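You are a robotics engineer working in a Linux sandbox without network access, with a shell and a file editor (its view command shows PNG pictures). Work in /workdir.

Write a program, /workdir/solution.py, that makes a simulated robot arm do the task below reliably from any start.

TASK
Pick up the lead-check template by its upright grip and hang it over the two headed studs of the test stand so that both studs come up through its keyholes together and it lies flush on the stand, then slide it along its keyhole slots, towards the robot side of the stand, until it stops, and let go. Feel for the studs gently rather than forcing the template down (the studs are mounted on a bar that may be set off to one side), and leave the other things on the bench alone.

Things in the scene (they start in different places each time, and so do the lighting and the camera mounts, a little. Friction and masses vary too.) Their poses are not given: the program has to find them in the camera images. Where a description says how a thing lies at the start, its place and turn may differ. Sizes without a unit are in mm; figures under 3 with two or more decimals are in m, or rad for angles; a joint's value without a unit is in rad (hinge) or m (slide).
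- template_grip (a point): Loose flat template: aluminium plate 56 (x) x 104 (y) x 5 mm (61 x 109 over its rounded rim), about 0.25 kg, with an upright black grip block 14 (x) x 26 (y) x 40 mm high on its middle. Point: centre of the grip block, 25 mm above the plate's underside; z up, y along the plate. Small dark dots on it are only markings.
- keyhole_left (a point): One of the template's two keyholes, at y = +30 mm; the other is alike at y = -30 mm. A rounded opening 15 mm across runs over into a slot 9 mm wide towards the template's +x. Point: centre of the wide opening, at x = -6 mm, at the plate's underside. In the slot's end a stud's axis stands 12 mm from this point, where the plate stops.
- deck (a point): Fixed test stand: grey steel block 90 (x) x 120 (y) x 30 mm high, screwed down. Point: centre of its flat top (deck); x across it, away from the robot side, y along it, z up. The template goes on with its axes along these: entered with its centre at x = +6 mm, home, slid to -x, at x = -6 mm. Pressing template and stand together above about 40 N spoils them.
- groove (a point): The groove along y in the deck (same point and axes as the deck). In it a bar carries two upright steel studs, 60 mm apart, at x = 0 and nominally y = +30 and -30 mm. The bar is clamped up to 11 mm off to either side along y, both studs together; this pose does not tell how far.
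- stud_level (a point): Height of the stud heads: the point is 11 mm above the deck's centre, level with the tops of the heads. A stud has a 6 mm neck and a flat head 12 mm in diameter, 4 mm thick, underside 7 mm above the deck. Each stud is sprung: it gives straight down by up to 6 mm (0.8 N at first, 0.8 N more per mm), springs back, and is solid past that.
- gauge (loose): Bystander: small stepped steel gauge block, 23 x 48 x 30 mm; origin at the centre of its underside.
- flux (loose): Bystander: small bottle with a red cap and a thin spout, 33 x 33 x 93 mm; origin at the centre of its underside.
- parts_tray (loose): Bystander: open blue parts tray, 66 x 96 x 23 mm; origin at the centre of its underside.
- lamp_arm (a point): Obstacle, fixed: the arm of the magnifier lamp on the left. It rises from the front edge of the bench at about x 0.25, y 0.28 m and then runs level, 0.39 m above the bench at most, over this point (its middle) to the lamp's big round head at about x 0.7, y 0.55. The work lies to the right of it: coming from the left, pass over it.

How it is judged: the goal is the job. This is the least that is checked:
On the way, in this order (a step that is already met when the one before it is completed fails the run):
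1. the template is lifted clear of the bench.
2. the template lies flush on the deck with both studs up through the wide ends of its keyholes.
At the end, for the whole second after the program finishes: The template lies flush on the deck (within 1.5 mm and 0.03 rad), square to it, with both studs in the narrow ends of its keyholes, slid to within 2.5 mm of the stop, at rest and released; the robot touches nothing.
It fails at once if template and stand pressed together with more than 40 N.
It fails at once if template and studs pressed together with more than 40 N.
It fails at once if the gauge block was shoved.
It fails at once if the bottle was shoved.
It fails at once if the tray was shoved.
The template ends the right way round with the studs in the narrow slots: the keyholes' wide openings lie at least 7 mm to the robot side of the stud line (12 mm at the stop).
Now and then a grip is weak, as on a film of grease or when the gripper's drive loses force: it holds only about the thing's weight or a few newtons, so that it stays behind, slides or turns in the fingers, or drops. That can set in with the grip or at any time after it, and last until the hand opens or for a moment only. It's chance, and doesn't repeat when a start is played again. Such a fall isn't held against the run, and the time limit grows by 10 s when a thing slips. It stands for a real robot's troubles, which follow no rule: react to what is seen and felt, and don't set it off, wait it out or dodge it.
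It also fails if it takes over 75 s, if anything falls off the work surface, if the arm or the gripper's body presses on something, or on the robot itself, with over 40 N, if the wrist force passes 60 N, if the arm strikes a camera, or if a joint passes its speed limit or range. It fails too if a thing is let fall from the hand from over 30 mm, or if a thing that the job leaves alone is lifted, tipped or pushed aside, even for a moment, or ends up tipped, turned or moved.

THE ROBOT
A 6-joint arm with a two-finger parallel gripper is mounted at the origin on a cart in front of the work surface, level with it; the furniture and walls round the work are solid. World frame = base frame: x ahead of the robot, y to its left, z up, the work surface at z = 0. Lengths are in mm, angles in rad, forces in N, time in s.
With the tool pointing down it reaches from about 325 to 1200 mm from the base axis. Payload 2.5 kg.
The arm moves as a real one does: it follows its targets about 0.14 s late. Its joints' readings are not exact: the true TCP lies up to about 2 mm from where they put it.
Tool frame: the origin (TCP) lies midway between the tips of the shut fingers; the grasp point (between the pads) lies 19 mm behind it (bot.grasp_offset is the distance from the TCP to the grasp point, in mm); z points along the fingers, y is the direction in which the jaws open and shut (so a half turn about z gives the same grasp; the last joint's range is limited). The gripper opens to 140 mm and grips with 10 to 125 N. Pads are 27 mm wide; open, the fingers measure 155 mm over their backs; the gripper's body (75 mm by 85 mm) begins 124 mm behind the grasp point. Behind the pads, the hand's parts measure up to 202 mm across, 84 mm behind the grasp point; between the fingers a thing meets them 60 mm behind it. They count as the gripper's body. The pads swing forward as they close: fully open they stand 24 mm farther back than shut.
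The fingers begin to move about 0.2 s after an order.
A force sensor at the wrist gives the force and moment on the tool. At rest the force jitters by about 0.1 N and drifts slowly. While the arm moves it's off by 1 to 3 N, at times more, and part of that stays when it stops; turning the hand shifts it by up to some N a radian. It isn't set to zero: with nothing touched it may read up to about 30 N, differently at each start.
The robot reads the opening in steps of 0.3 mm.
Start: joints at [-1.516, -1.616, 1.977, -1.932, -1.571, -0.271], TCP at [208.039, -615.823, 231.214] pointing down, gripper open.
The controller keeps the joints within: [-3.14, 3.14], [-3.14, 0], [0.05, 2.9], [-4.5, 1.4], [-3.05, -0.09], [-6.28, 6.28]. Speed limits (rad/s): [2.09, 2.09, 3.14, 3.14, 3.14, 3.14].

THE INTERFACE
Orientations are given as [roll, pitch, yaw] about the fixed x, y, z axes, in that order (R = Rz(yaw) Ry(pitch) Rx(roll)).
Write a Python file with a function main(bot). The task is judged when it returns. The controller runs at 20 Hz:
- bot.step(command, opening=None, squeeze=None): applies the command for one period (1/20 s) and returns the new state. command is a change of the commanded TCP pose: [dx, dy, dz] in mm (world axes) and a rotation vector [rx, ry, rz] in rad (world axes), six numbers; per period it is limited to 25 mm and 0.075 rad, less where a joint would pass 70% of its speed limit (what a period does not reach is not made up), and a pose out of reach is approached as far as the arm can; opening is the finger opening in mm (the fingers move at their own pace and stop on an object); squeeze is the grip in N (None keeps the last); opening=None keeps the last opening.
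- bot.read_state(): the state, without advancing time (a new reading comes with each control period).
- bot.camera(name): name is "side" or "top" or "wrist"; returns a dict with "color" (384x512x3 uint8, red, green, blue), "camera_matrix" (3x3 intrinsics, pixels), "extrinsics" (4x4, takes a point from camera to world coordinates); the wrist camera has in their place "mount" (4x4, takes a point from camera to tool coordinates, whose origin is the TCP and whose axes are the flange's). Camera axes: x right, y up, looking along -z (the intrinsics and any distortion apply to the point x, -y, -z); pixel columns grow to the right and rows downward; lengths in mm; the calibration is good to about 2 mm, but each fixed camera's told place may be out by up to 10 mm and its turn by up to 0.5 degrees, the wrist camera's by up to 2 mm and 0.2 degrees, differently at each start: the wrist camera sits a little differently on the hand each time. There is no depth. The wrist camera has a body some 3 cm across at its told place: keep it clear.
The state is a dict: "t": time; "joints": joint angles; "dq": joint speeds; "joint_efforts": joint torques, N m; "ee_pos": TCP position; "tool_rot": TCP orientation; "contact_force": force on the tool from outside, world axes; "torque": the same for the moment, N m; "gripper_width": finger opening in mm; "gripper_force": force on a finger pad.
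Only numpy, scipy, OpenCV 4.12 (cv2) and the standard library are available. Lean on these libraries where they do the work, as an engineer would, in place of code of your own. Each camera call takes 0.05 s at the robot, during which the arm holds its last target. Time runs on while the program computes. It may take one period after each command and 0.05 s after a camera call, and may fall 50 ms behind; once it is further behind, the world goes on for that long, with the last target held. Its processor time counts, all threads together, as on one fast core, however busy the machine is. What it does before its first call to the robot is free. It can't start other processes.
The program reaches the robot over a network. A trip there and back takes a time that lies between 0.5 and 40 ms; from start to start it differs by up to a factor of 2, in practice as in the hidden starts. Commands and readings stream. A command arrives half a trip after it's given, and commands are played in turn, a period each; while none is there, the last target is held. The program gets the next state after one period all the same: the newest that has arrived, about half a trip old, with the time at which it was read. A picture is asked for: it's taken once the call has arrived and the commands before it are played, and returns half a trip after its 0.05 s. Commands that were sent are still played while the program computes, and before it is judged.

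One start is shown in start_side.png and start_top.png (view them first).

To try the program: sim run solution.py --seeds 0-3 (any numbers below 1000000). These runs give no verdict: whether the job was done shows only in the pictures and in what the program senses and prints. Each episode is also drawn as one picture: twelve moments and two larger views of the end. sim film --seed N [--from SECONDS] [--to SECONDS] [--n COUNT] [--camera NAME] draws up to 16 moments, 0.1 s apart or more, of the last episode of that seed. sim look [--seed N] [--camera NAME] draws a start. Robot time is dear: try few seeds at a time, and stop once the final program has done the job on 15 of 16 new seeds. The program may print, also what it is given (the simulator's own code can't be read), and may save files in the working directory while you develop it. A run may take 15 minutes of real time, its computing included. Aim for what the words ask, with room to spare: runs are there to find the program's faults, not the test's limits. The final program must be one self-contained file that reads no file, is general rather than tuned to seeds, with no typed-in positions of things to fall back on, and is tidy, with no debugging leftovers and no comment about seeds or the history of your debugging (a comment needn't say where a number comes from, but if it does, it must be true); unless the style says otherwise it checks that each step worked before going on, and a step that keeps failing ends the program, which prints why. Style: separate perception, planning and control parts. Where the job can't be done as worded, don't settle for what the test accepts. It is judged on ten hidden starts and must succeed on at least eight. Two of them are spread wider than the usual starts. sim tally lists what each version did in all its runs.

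View /workdir/start_side.png

View /workdir/start_top.png

```bash
cd /workdir; ls -la; sim --help; sim run --help; sim look --help; sim film --help; nproc; python3 --version
```

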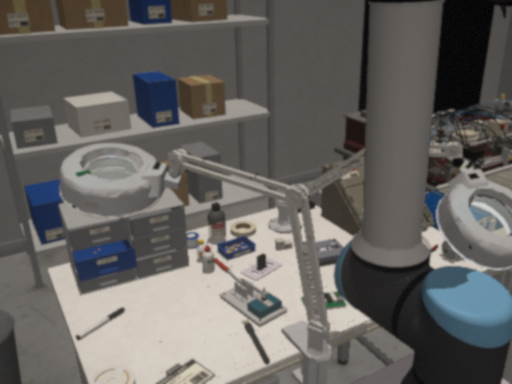

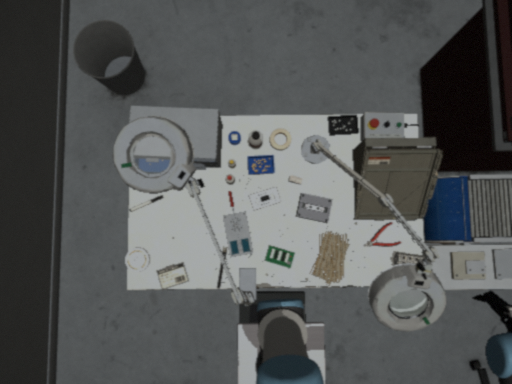

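```text
total 504
drwxr-xr-x  3 agent agent   4096 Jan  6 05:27 .
drwxr-xr-x 23 root  root    4096 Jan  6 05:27 ..
drwxr-xr-x  2 agent agent   4096 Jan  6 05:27 pics
-rw-r--r--  1 agent agent 258548 Jan  1  1970 start_side.png
-rw-r--r--  1 agent agent 241127 Jan  1  1970 start_top.png
usage: sim [-h] {run,look,film,tally} ...

positional arguments:
  {run,look,film,tally}

options:
  -h, --help            show this help message and exit
usage: sim run [-h] [--seeds SEEDS] [--film] program

positional arguments:
  program

options:
  -h, --help     show this help message and exit
  --seeds SEEDS
  --film
usage: sim look [-h] [--seed SEED] [--camera CAMERA]

options:
  -h, --help       show this help message and exit
  --seed SEED
  --camera CAMERA
usage: sim film [-h] [--seed SEED] [--from START] [--to STOP] [--n N]
                [--camera CAMERA]

options:
  -h, --help       show this help message and exit
  --seed SEED
  --from START
  --to STOP
  --n N
  --camera CAMERA
4
Python 3.13.15
```

```bash
cd /workdir; cat > probe.py <<'E'
import numpy as np, cv2, pickle
def main(bot):
    np.set_printoptions(precision=4,suppress=True)
    print(bot.read_state(), bot.grasp_offset, dir(bot))
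    for n in ('side','top','wrist'):
        c=bot.camera(n)
        print(n,{k:v for k,v in c.items() if k!='color'})
        cv2.imwrite(f'p_{n}.png',c['color'][...,::-1])
E
sim run probe.py --seeds 0; for s in 1 2 3 4 5 6; do sim look --seed $s --camera top; done; ls . pics
```

```text
seed 0: ran (1.54 s)
  peaks (forces smoothed over 0.04 s; joint_speed as a share of its limit): {'wrist_N': 0.06, 'joint_speed': 0.0}
  printed:
    {'t': 0.0, 'joints': array([-1.516 , -1.6163,  1.9775, -1.9319, -1.5708, -0.2711]), 'dq': array([ 0.0009, -0.0006, -0.0019, -0.0007, -0.0015, -0.    ]), 'joint_efforts': array([  0.0024, -40.5082, -44.6454,  -4.2583,   0.0058,   0.0038]), 'ee_pos': array([ 208.0186, -615.7919,  231.1849]), 'tool_rot': array([-3.1416,  0.    , -1.245 ]), 'contact_force': array([ 2.4591,  4.4274, -7.3969]), 'torque': array([ 0.1459, -0.0123,  0.0419]), 'gripper_force': 0.0, 'gripper_width': 140.041} 18.8 ['IKError', '__class__', '__delattr__', '__dict__', '__dir__', '__doc__', '__eq__', '__format__', '__ge__', '__getattribute__', '__getstate__', '__gt__', '__hash__', '__init__', '__init_subclass__', '__le__', '__lt__', '__module__', '__ne__', '__new__', '__reduce__', '__reduce_ex__', '__repr__', '__setattr__', '__sizeof__', '__str__', '__subclasshook__', '__weakref__', 'camera', 'grasp_offset', 'read_state', 'step']
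    side {'camera_matrix': array([[506.8478,   0.    , 261.7703],
           [  0.    , 506.8478, 194.3128],
           [  0.    ,   0.    ,   1.    ]]), 'extrinsics': array([[  -0.4752,    0.3577,   -0.8039, -476.3735],
           [  -0.8797,   -0.2107,    0.4262,  636.0159],
           [  -0.0169,    0.9097,    0.4148,  764.6357],
           [   0.    ,    0.    ,    0.    ,    1.    ]])}
    top {'camera_matrix': array([[407.9324,   0.    , 253.7207],
           [  0.    , 407.9324, 194.4614],
           [  0.    ,   0.    ,   1.    ]]), 'extrinsics': array([[  -0.0002,    0.9938,   -0.1115,  469.3774],
           [  -1.    ,   -0.    ,    0.0015,   99.171 ],
           [   0.0015,    0.1115,    0.9938, 1529.4011],
           [   0.    ,    0.    ,    0.    ,    1.    ]])}
    wrist {'camera_matrix': array([[423.9915,   0.    , 253.7335],
           [  0.    , 423.9915, 190.6846],
           [  0.    ,   0.    ,   1.    ]]), 'mount': array([[   0.0003,    0.9687,    0.2481,   81.5604],
           [   1.    ,    0.    ,   -0.0013,   -4.4771],
           [  -0.0012,    0.2481,   -0.9687, -223.742 ],
           [   0.    ,    0.    ,    0.    ,    1.    ]])}
1 run
picture: /workdir/pics/look_1.png
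picture: /workdir/pics/look_2.png
picture: /workdir/pics/look_3.png
picture: /workdir/pics/look_4.png
picture: /workdir/pics/look_5.png
picture: /workdir/pics/look_6.png
.:
p_side.png
p_top.png
p_wrist.png
pics
probe.py
start_side.png
start_top.png

pics:
look_1.png
look_2.png
look_3.png
look_4.png
look_5.png
look_6.png
```

```bash
cd /workdir; python3 -c "
import cv2,numpy as np
ims=[cv2.imread(f'pics/look_{s}.png') for s in range(1,7)]
print(ims[0].shape)
ims=[cv2.resize(i[100:300,190:390],None,fx=3,fy=3,interpolation=cv2.INTER_CUBIC) for i in ims]
cv2.imwrite('m.png',np.vstack([np.hstack(ims[:3]),np.hstack(ims[3:])]))"
```

View /workdir/m.png

View /workdir/p_wrist.png

```text
(384, 512, 3)
```

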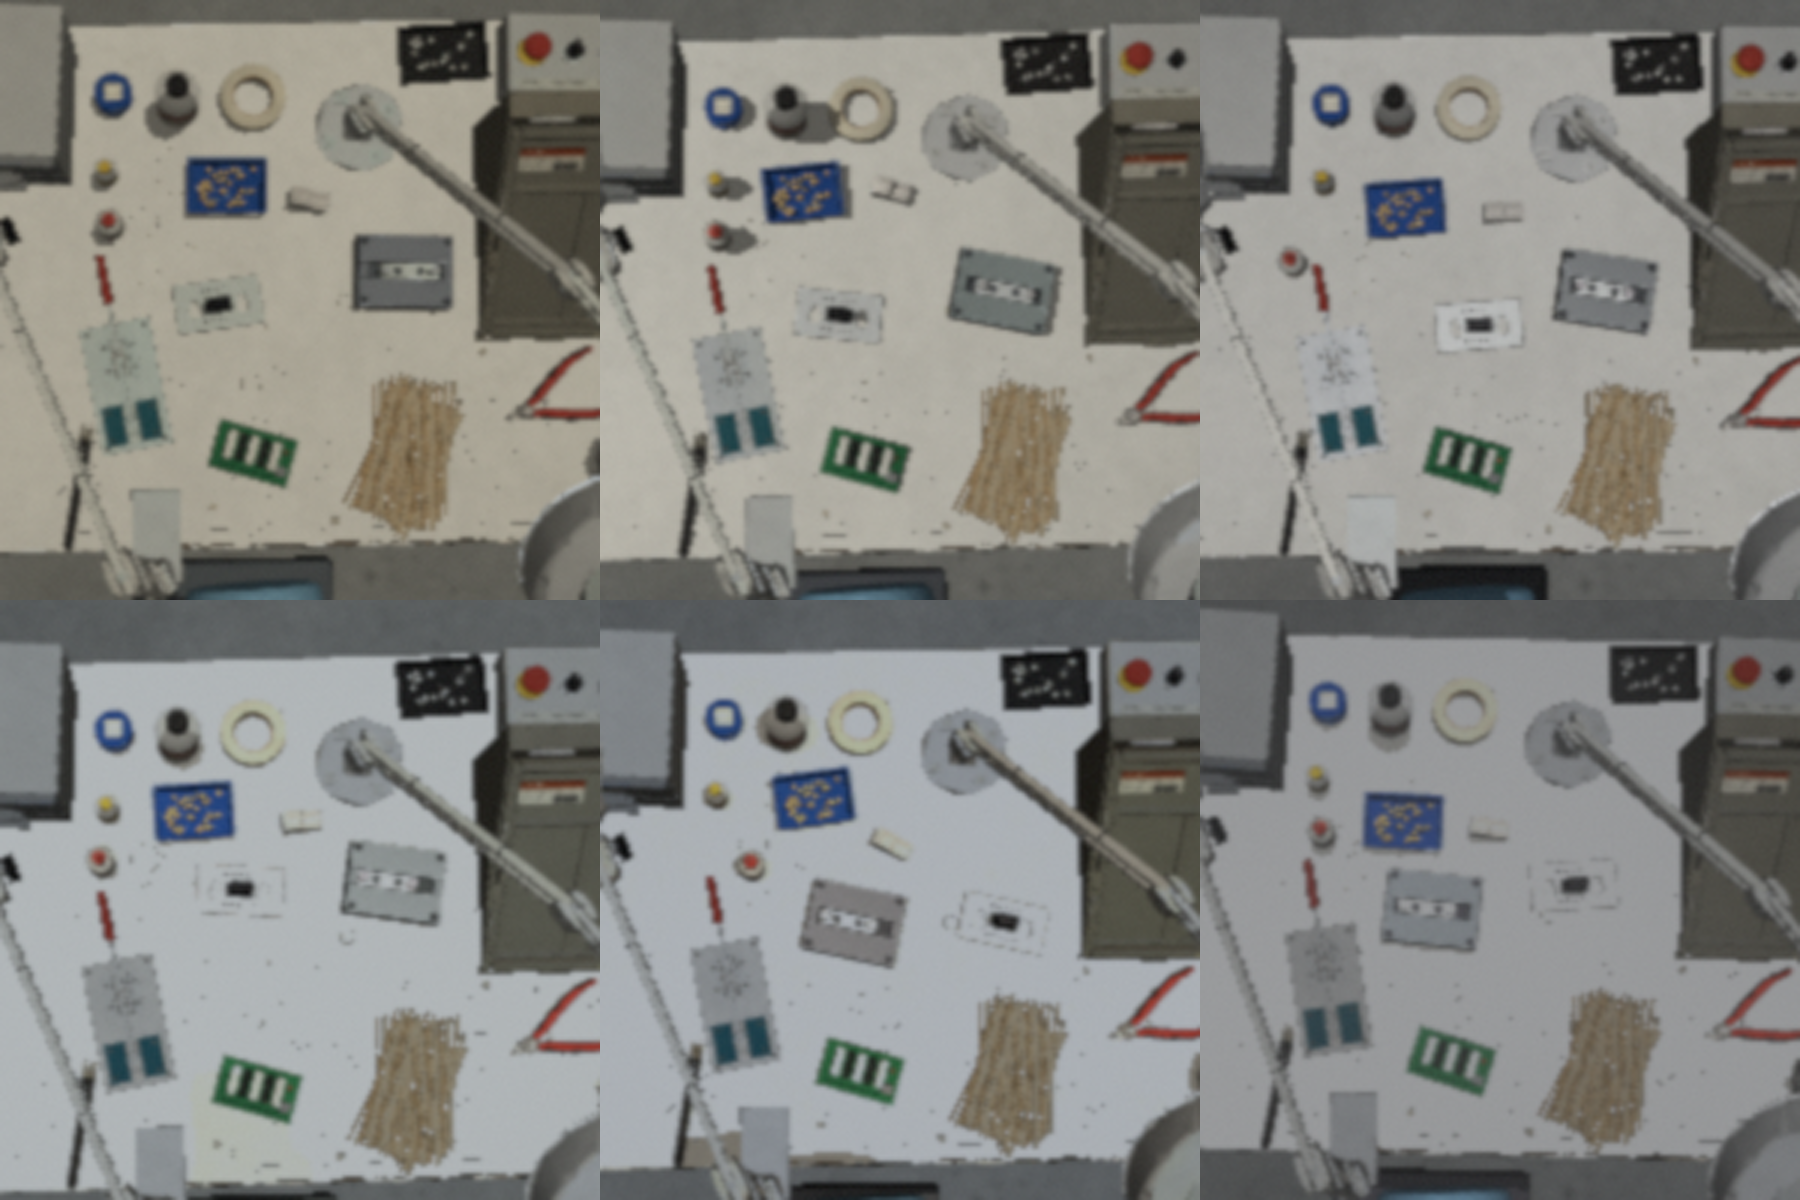

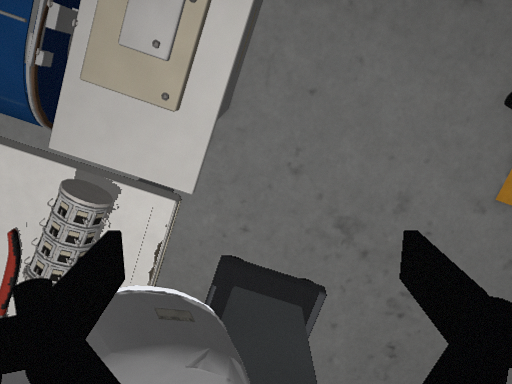

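```bash
cd /workdir; python3 -c "
import cv2,numpy as np
a=cv2.imread('p_side.png');b=cv2.imread('p_top.png')
cv2.imwrite('m.png',np.vstack([cv2.resize(a[100:340,192:512],None,fx=4,fy=4,interpolation=cv2.INTER_CUBIC),cv2.resize(b[100:340,192:512],None,fx=4,fy=4,interpolation=cv2.INTER_CUBIC)]))"
```

View /workdir/m.png

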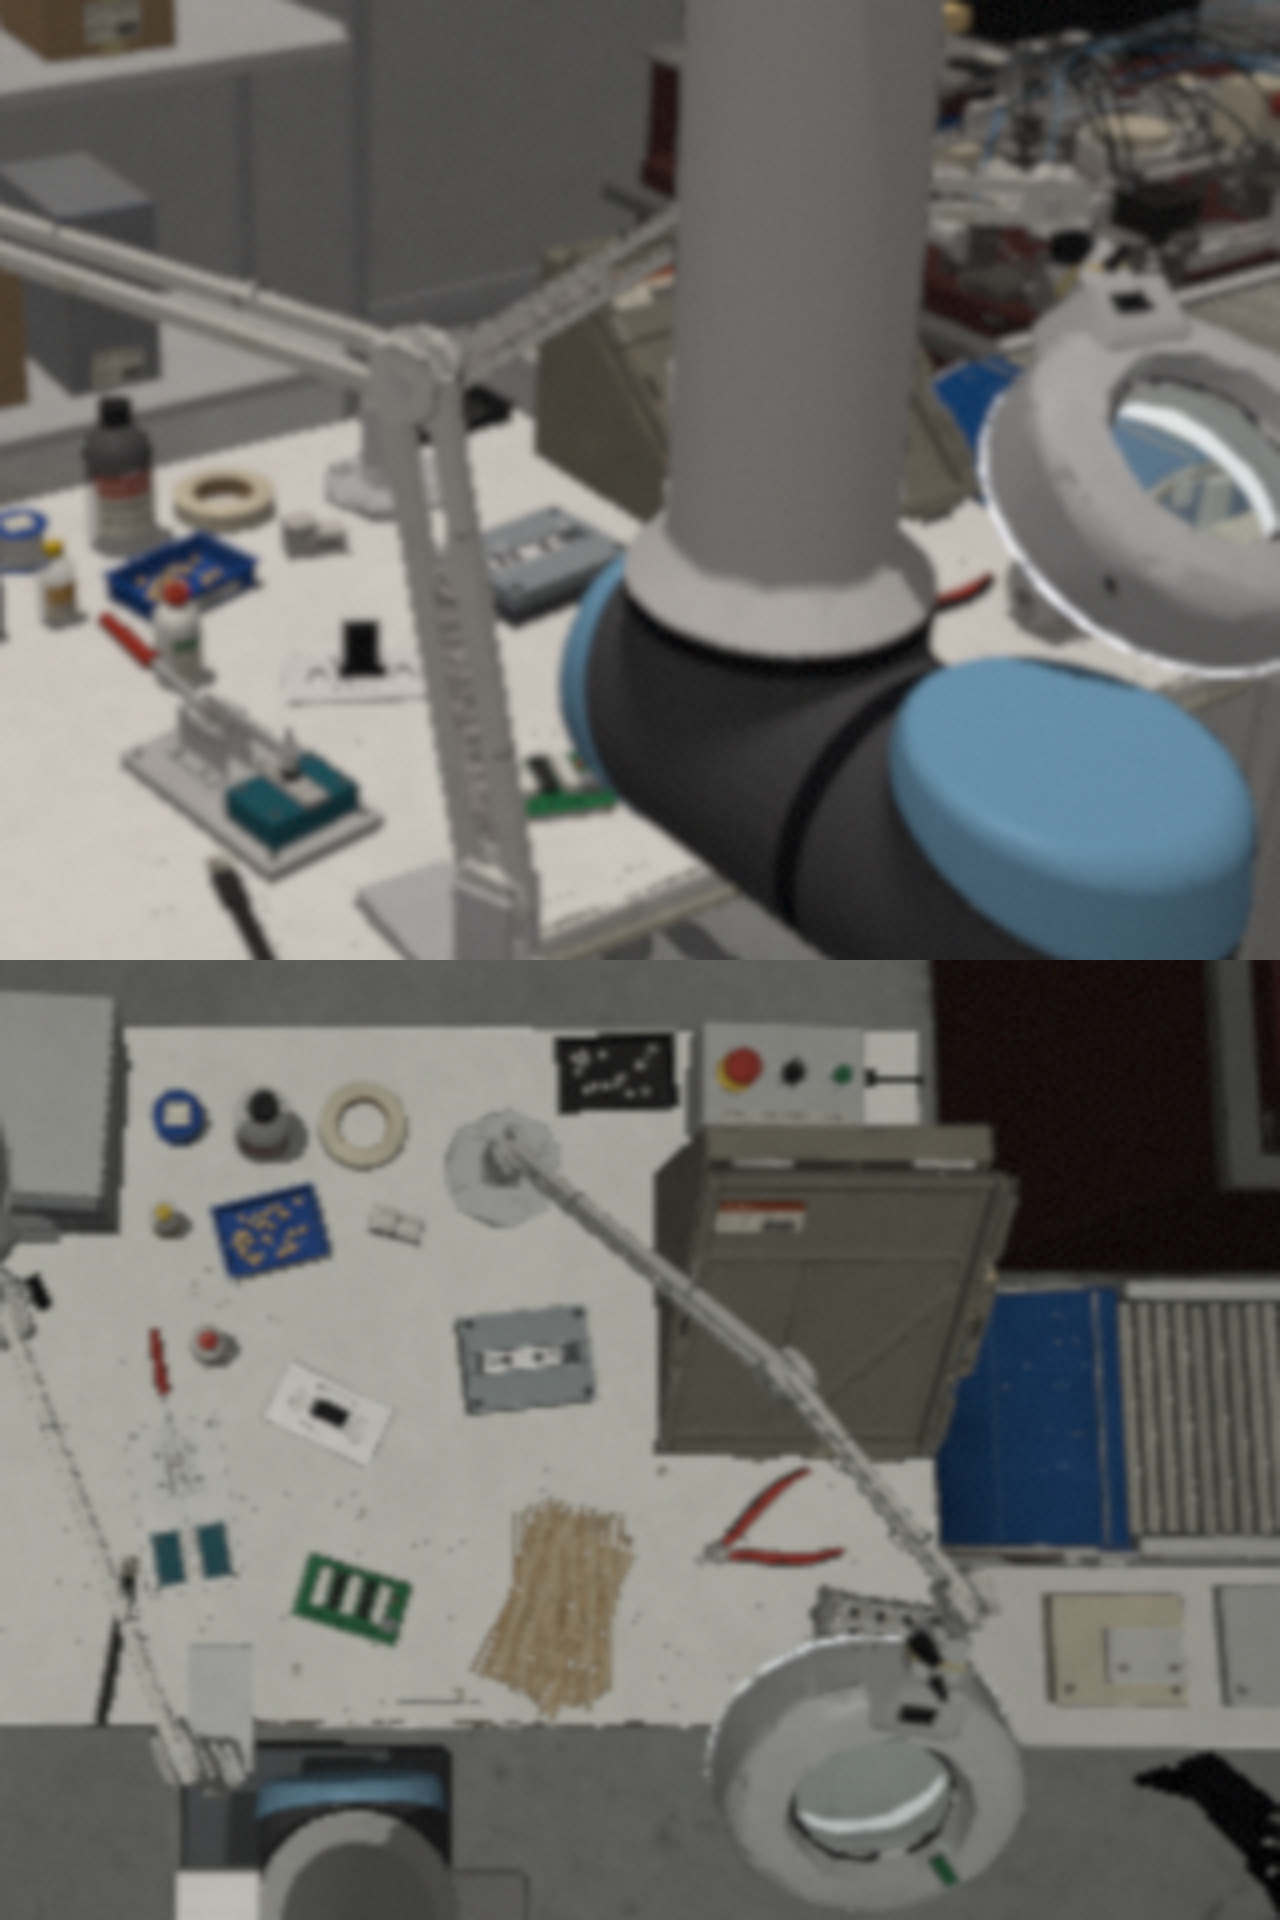

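```bash
cd /workdir; cat > tri.py <<'E'
import numpy as np
Ks=np.array([[506.8478,0,261.77],[0,506.8478,194.31],[0,0,1]]);Es=np.array([[-0.4752,0.3577,-0.8039,-476.37],[-0.8797,-0.2107,0.4262,636.0159],[-0.0169,0.9097,0.4148,764.6357]])
Kt=np.array([[407.93,0,253.72],[0,407.93,194.46],[0,0,1]]);Et=np.array([[-0.0002,0.9938,-0.1115,469.3774],[-1,0,0.0015,99.171],[0.0015,0.1115,0.9938,1529.4]])
def ray(K,E,u,v):
    d=np.linalg.solve(K,[u,v,1])*[1,-1,-1];d=E[:,:3]@d;return E[:,3],d/np.linalg.norm(d)
def tri(s,t):
    (a,d),(b,e)=ray(Ks,Es,192+s[0]/4,100+s[1]/4),ray(Kt,Et,192+t[0]/4,100+(t[1]-960)/4)
    l=np.linalg.lstsq(np.c_[d,-e],b-a,rcond=None)[0];return (a+l[0]*d).round(),(b+l[1]*e).round()
print('label',tri((1130,300),(917,1715)))
print('knob',tri((1070,245),(920,1645)))
print('grip',tri((360,625),(330,1412)))
print('stand',tri((550,508),(588,1307)))
print('lamp base',tri((385,400),(505,1150)))
print('left elbow',tri((420,340),(200,1765)))
for f in np.linspace(0,1,11):
    print(f,tri((675,225),np.array((505,1150))*(1-f)+f*np.array((795,1370))))
print('box',tri((540,260),(705,1130)),tri((540,440),(657,1180)))
for u,v in [(655,1450),(935,1450),(525,1360),(1010,1780),(710,1780)]:
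  for z in (0,150,300,450):
    b,e=ray(Kt,Et,192+u/4,100+(v-960)/4);print((u,v),(b+e*(z-b[2])/e[2]).round(),end='')
  print()
E
python3 tri.py
```

```text
label (array([ 327., -408.,  261.]), array([ 322., -413.,  264.]))
knob (array([ 379., -407.,  282.]), array([ 376., -409.,  283.]))
grip (array([570.,  21.,  21.]), array([570.,  20.,  21.]))
stand (array([ 676., -216.,    0.]), array([ 670., -225.,    1.]))
lamp base (array([ 807., -142.,   59.]), array([ 808., -140.,   59.]))
left elbow (array([307., 141., 363.]), array([300., 130., 363.]))
0.0 (array([ 622., -277.,  244.]), array([ 764., -109.,  250.]))
0.1 (array([ 626., -281.,  242.]), array([ 748., -133.,  242.]))
0.2 (array([ 628., -283.,  241.]), array([ 731., -157.,  237.]))
0.30000000000000004 (array([ 631., -285.,  240.]), array([ 714., -181.,  233.]))
0.4 (array([ 632., -286.,  239.]), array([ 696., -204.,  231.]))
0.5 (array([ 633., -286.,  239.]), array([ 678., -227.,  232.]))
0.6000000000000001 (array([ 632., -286.,  239.]), array([ 660., -250.,  233.]))
0.7000000000000001 (array([ 631., -285.,  240.]), array([ 642., -271.,  237.]))
0.8 (array([ 629., -284.,  240.]), array([ 623., -292.,  242.]))
0.9 (array([ 627., -282.,  242.]), array([ 605., -312.,  249.]))
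1.0 (array([ 624., -279.,  243.]), array([ 587., -332.,  258.]))
box (array([ 808., -292.,  152.]), array([ 804., -298.,  152.])) (array([ 798., -292.,  -11.]), array([ 795., -297.,  -10.]))
(655, 1450) [ 535. -285.    0.](655, 1450) [ 529. -248.  150.](655, 1450) [ 522. -210.  300.](655, 1450) [ 516. -172.  450.]
(935, 1450) [ 535. -548.    0.](935, 1450) [ 529. -484.  150.](935, 1450) [ 522. -421.  300.](935, 1450) [ 516. -357.  450.]
(525, 1360) [ 620. -165.    0.](525, 1360) [ 605. -139.  150.](525, 1360) [ 590. -113.  300.](525, 1360) [576. -87. 450.]
(1010, 1780) [ 233. -602.    0.](1010, 1780) [ 257. -533.  150.](1010, 1780) [ 280. -464.  300.](1010, 1780) [ 303. -396.  450.]
(710, 1780) [ 234. -327.    0.](710, 1780) [ 257. -285.  150.](710, 1780) [ 280. -244.  300.](710, 1780) [ 303. -202.  450.]
```

```bash
cd /workdir; for s in $(seq 7 38); do sim look --seed $s --camera top >/dev/null; done; python3 -c "
import cv2,numpy as np
ims=[cv2.imread(f'pics/look_{s}.png') for s in range(7,39)]
ims=[cv2.resize(i[130:260,210:370],None,fx=2,fy=2,interpolation=cv2.INTER_CUBIC) for i in ims]
for k,i in enumerate(ims): cv2.putText(i,str(k+7),(5,20),0,.7,(0,0,255),2)
ims+=[ims[0]*0]*4
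cv2.imwrite('m.png',np.vstack([np.hstack(ims[6*r:6*r+6]) for r in range(6)]))"
```

View /workdir/m.png

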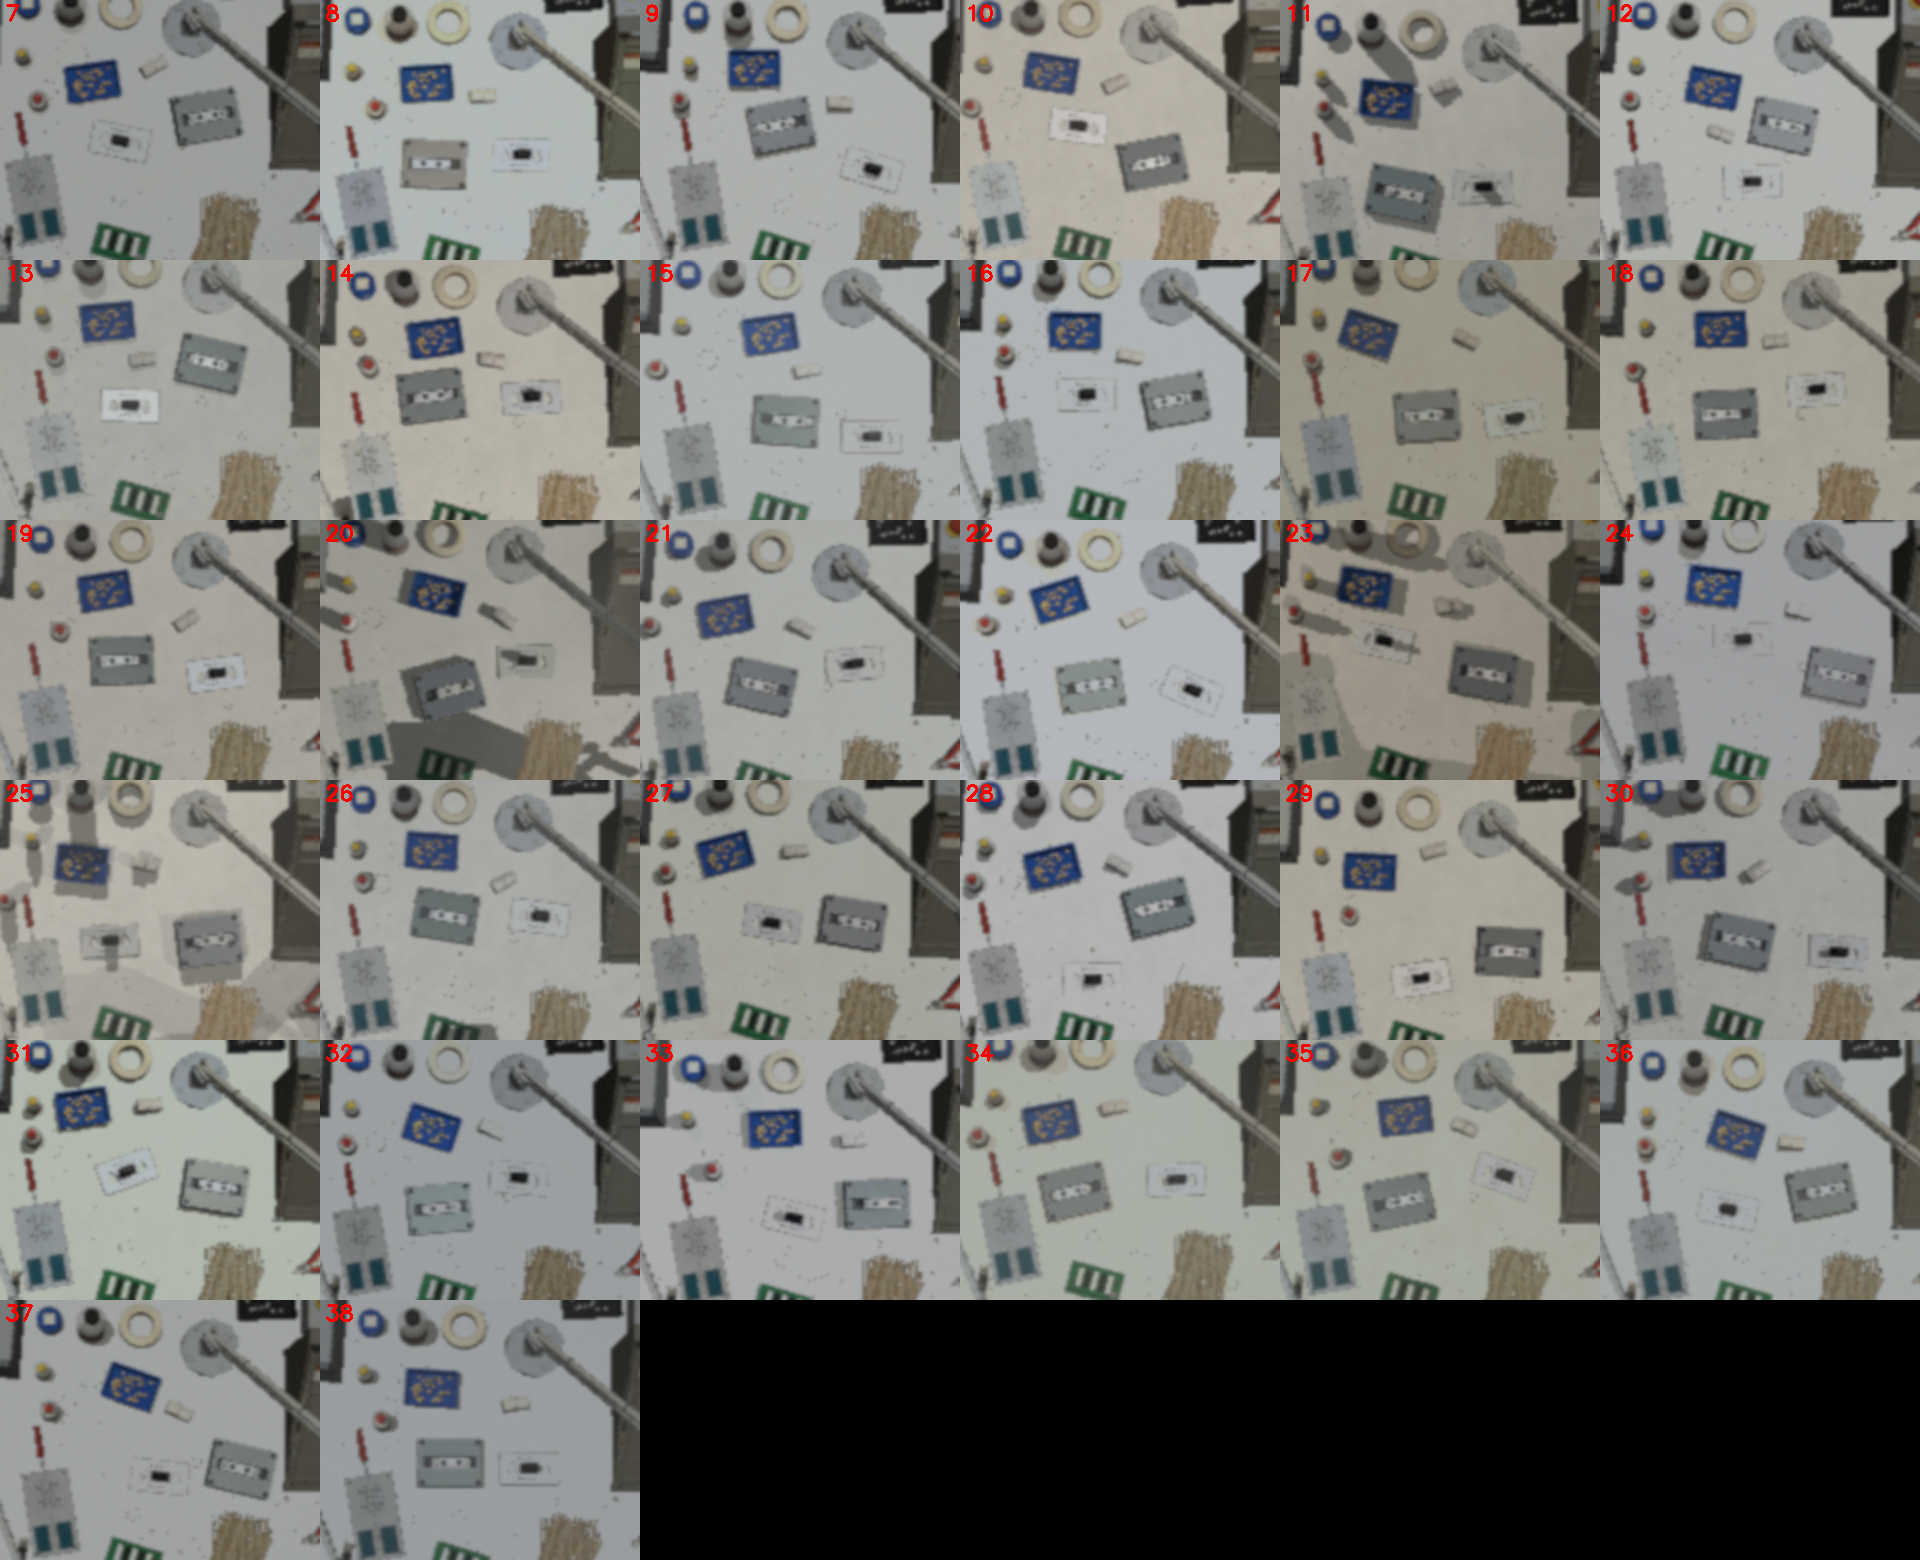

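```bash
cd /workdir; cat > lib0.py <<'E'
import numpy as np, cv2, pickle
from scipy.spatial.transform import Rotation as Rot
class View:
    def __init__(s,color,K,T):
        s.color=color;s.K=K;s.T=T;s.gray=cv2.cvtColor(color,cv2.COLOR_RGB2GRAY).astype(np.float32)
    def project(s,P):
        c=(P-s.T[:3,3])@s.T[:3,:3]
        return np.stack([s.K[0,2]-s.K[0,0]*c[...,0]/c[...,2], s.K[1,2]+s.K[1,1]*c[...,1]/c[...,2]],-1)
    def plan(s,x0,y0,nx,ny,res,z,img=None):
        X,Y=np.meshgrid(x0+res*np.arange(nx),y0+res*np.arange(ny),indexing='ij')
        uv=s.project(np.stack([X,Y,X*0+z],-1)).astype(np.float32)
        return cv2.remap(s.gray if img is None else img,uv,None,cv2.INTER_LINEAR,borderMode=cv2.BORDER_REPLICATE)
def pat(kind,yaw,res):
    n=int(75/res);g=np.arange(-n,n+1)*res;X,Y=np.meshgrid(g,g,indexing='ij')
    x=np.cos(yaw)*X+np.sin(yaw)*Y;y=-np.sin(yaw)*X+np.cos(yaw)*Y
    b=lambda a,c:(abs(x)<=a)&(abs(y)<=c)
    I=np.ones_like(X)
    if kind=='s':
        I[b(45,60)]=.55;I[b(11,52)]=.4;I[b(10,35)]=.95;m=b(55,70)
    else:
        I[b(7.5,13.5)]=.15;m=b(30,45)
    return cv2.GaussianBlur(I.astype(np.float32),(0,0),3/res),m.astype(np.float32)
def coarse(v,kind):
    res=3;im=v.plan(300,-400,200,240,res,30);best=[]
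    for yaw in np.arange(-.75,.76,.15):
        p,m=pat(kind,yaw,res);r=cv2.matchTemplate(im,p,cv2.TM_CCOEFF_NORMED,mask=m)
        _,s,_,(j,i)=cv2.minMaxLoc(r);n=p.shape[0]//2
        best.append((s,300+(i+n)*res,-400+(j+n)*res,yaw))
    return max(best)
E
cat > t.py <<'E'
from lib0 import *
from tri import Kt,Et
T=np.vstack([Et,[0,0,0,1]])
for s in range(1,39):
    v=View(cv2.imread(f'pics/look_{s}.png')[...,::-1].copy(),Kt,T)
    print(s,np.round(coarse(v,'s'),2),np.round(coarse(v,'t'),2))
E
python3 t.py | tail -38
```

```text
1 [   0.82  651.   -160.      0.  ] [9.30e-01 6.12e+02 6.50e+01 3.00e-01]
2 [7.70e-01 7.53e+02 8.00e+01 1.50e-01] [ 9.2e-01  6.0e+02  3.8e+01 -3.0e-01]
3 [ 7.90e-01  6.30e+02 -1.63e+02 -1.50e-01] [ 9.50e-01  5.88e+02 -1.00e+01  1.50e-01]
4 [7.30e-01 7.26e+02 9.80e+01 1.50e-01] [  0.95 633.    38.     0.  ]
5 [ 8.40e-01  5.91e+02  2.30e+01 -1.50e-01] [ 9.40e-01  5.91e+02 -1.63e+02 -3.00e-01]
6 [ 7.30e-01  6.03e+02  5.00e+01 -1.50e-01] [ 9.30e-01  6.36e+02 -1.27e+02  1.50e-01]
7 [ 7.60e-01  6.60e+02 -1.18e+02  1.50e-01] [ 9.50e-01  6.18e+02  3.80e+01 -3.00e-01]
8 [  0.82 573.    50.     0.  ] [   0.94  591.   -112.      0.  ]
9 [ 7.50e-01  6.39e+02 -1.00e+00  1.50e-01] [ 9.30e-01  5.64e+02 -1.69e+02 -3.00e-01]
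10 [ 8.10e-01  5.76e+02 -9.40e+01  1.50e-01] [ 9.40e-01  6.45e+02  4.10e+01 -1.50e-01]
11 [ 8.10e-01  6.87e+02  5.90e+01 -1.50e-01] [   0.84  531.   -115.      0.  ]
12 [ 7.50e-01  6.45e+02 -7.60e+01 -1.50e-01] [  0.94 543.   -19.     0.  ]
13 [7.60e-01 7.62e+02 6.20e+01 1.50e-01] [  0.92 609.    20.     0.  ]
14 [8.10e-01 6.27e+02 5.60e+01 1.50e-01] [   0.9  627.  -130.     0. ]
15 [  0.78 579.    -7.     0.  ] [   0.92  552.   -166.      0.  ]
16 [ 7.60e-01  6.15e+02 -1.36e+02  1.50e-01] [9.3e-01 6.3e+02 2.6e+01 1.5e-01]
17 [ 7.90e-01  7.41e+02  9.80e+01 -3.00e-01] [ 9.10e-01  5.85e+02 -1.72e+02  3.00e-01]
18 [  0.85 591.    29.     0.  ] [ 9.50e-01  6.39e+02 -1.42e+02  1.50e-01]
19 [  0.85 618.    35.     0.  ] [ 9.50e-01  5.94e+02 -1.39e+02  1.50e-01]
20 [ 7.60e-01  7.44e+02  5.30e+01 -1.50e-01] [ 7.60e-01  6.18e+02 -1.21e+02 -1.50e-01]
21 [ 8.30e-01  5.67e+02  3.80e+01 -1.50e-01] [ 9.00e-01  6.12e+02 -1.36e+02  3.00e-01]
22 [8.2e-01 5.7e+02 2.0e+01 1.5e-01] [ 9.40e-01  5.64e+02 -1.69e+02 -3.00e-01]
23 [ 7.40e-01  5.91e+02 -1.15e+02 -1.50e-01] [ 8.90e-01  6.54e+02  6.80e+01 -3.00e-01]
24 [ 7.40e-01  7.56e+02  5.00e+01 -1.50e-01] [ 9.30e-01  6.57e+02 -4.00e+00  1.50e-01]
25 [ 7.20e-01  7.17e+02  1.07e+02 -1.50e-01] [8.30e-01 5.79e+02 5.60e+01 1.50e-01]
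26 [ 8.50e-01  6.27e+02  2.90e+01 -1.50e-01] [   0.92  627.   -148.      0.  ]
27 [ 8.40e-01  6.12e+02 -1.30e+02 -1.50e-01] [ 9.40e-01  6.12e+02  1.70e+01 -3.00e-01]
28 [7.80e-01 7.17e+02 9.20e+01 1.50e-01] [9.30e-01 5.07e+02 1.70e+01 1.50e-01]
29 [   0.82  561.   -160.      0.  ] [9.5e-01 5.1e+02 2.0e+00 1.5e-01]
30 [7.70e-01 7.29e+02 8.30e+01 1.50e-01] [   0.87  558.   -178.      0.  ]
31 [7.3e-01 7.5e+02 1.1e+02 1.5e-01] [9.30e-01 6.33e+02 2.60e+01 4.50e-01]
32 [  0.72 564.    41.     0.  ] [   0.95  624.   -106.      0.  ]
33 [7.50e-01 7.14e+02 1.40e+01 1.50e-01] [ 9.40e-01  5.49e+02 -2.20e+01 -3.00e-01]
34 [8.00e-01 5.97e+02 5.00e+01 1.50e-01] [   0.9  621.  -139.     0. ]
35 [8.20e-01 5.79e+02 3.80e+01 1.50e-01] [ 9.20e-01  6.27e+02 -1.54e+02 -3.00e-01]
36 [ 8.00e-01  5.94e+02 -1.45e+02  1.50e-01] [ 9.40e-01  5.64e+02  2.30e+01 -3.00e-01]
37 [ 7.90e-01  5.64e+02 -1.81e+02 -3.00e-01] [ 9.60e-01  5.52e+02 -3.40e+01 -1.50e-01]
38 [  0.81 576.    20.     0.  ] [   0.93  567.   -127.      0.  ]
```

```bash
cd /workdir; (cat lib0.py; cat <<'E'

class Arm:
    def __init__(s,bot):
        s.bot=bot;s.st=bot.read_state();s.p=np.array(s.st['ee_pos']);s.R=Rot.from_euler('xyz',s.st['tool_rot']);s.yaw=s.st['tool_rot'][2];s.log=[]
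    def step(s,p,yaw,**k):
        R=Rot.from_euler('xyz',[np.pi,0,yaw])
        s.st=s.bot.step(np.r_[p-s.p,(R*s.R.inv()).as_rotvec()],**k);s.p=p;s.R=R;s.yaw=yaw
        s.log.append(np.r_[s.st['t'],p,s.st['ee_pos'],s.st['contact_force'],s.st['gripper_width'],s.st['gripper_force']])
    def go(s,p,yaw,**k):
        p=np.array(p,float);p0=s.p;y0=s.yaw
        T=max(np.linalg.norm(p-p0)*1.875/400,abs(yaw-y0)*1.875/1.2,np.sqrt(5.8*np.linalg.norm(p-p0)/1000),.1);n=int(np.ceil(T*20))
        for i in range(1,n+1):
            u=i/n;u=u**3*(10-15*u+6*u*u);s.step(p0+(p-p0)*u,y0+(yaw-y0)*u,**k)
    def wait(s,t,**k):
        for i in range(int(t*20)):s.step(s.p,s.yaw,**k)
    def shot(s,name):
        s.wait(.5);c=s.bot.camera('wrist');s.wait(.05);T=np.eye(4);T[:3,:3]=Rot.from_euler('xyz',s.st['tool_rot']).as_matrix();T[:3,3]=s.st['ee_pos']
        print(name,s.st['t'],(s.st['ee_pos']-s.p).round(2),s.st['contact_force'].round(1),s.st['joints'].round(2))
        return dict(color=c['color'],K=c['camera_matrix'],T=T@c['mount'],tool=T,mount=c['mount'])
def main(bot):
    c=bot.camera('top');v=View(c['color'],c['camera_matrix'],c['extrinsics'])
    D={'top':dict(color=c['color'],K=v.K,T=v.T)}
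    t=coarse(v,'t')
    col=c['color'].astype(int);v.gray[(col.max(2)-col.min(2))>.3*col.max(2)]=np.percentile(v.gray[150:250,230:330],70)
    s=coarse(v,'s');print(s,t)
    a=Arm(bot);a.go(a.p*[1,1,0]+[0,0,420],a.yaw,opening=50)
    a.go([600,-60,420],-np.pi);D['hi']=a.shot('hi')
    a.go([630,-60,200],-np.pi);D['mid']=a.shot('mid')
    for k,o,z in (('s',s,75),('t',t,60)):
        yaw=o[3];d=np.array([np.cos(yaw),np.sin(yaw),0])
        a.go(np.array([o[1],o[2],130])+d*40,yaw-np.pi);D[k+'0']=a.shot(k)
        a.go(np.array([o[1],o[2],z])+d*40,yaw-np.pi);D[k+'1']=a.shot(k)
        a.go(np.array([o[1],o[2],z]),yaw-np.pi);D[k+'2']=a.shot(k)
        a.go(np.array([o[1],o[2],100]),yaw-np.pi)
    D['log']=np.array(a.log);D['s']=s;D['t']=t
    pickle.dump(D,open(f'd_{s[1]}_{s[2]}.pk','wb'))
E
) > collect.py; sim run collect.py --seeds 4; ls
```

```text
seed 4: stopped at 8.75 s: the arm or the gripper's body pressed on something with over 40 N (gripper body on magnifier_c15) (8.75 s, 0.12 s of it while the program computed)
  peaks (forces smoothed over 0.04 s; joint_speed as a share of its limit): {'wrist_N': 40.14, 'joint_speed': 0.58}
  printed:
    (0.6849091649055481, 630, -169, np.float64(-0.1499999999999999)) (0.9560582041740417, 630, 17, np.float64(1.1102230246251565e-16))
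    hi 5.0917 [ 0.   -0.01 -0.05] [-3.6  4.3 -1.7] [-0.39 -1.76  1.76 -1.58 -1.57  2.75]
    mid 6.8833 [ 0.01 -0.   -0.02] [-3.5  4.  -1.3] [-0.37 -1.62  2.04 -1.99 -1.57  2.77]
    s 8.475 [-2.15  2.64 -1.93] [-22.6  32.7   0.5] [-0.51 -1.47  2.02 -2.12 -1.57  2.78]
seed 4 drawn, picture: /workdir/pics/film_2_4.png
1 run
collect.py
lib0.py
m.png
p_side.png
p_top.png
p_wrist.png
pics
probe.py
start_side.png
start_top.png
t.py
tri.py
```

View /workdir/pics/film_2_4.png

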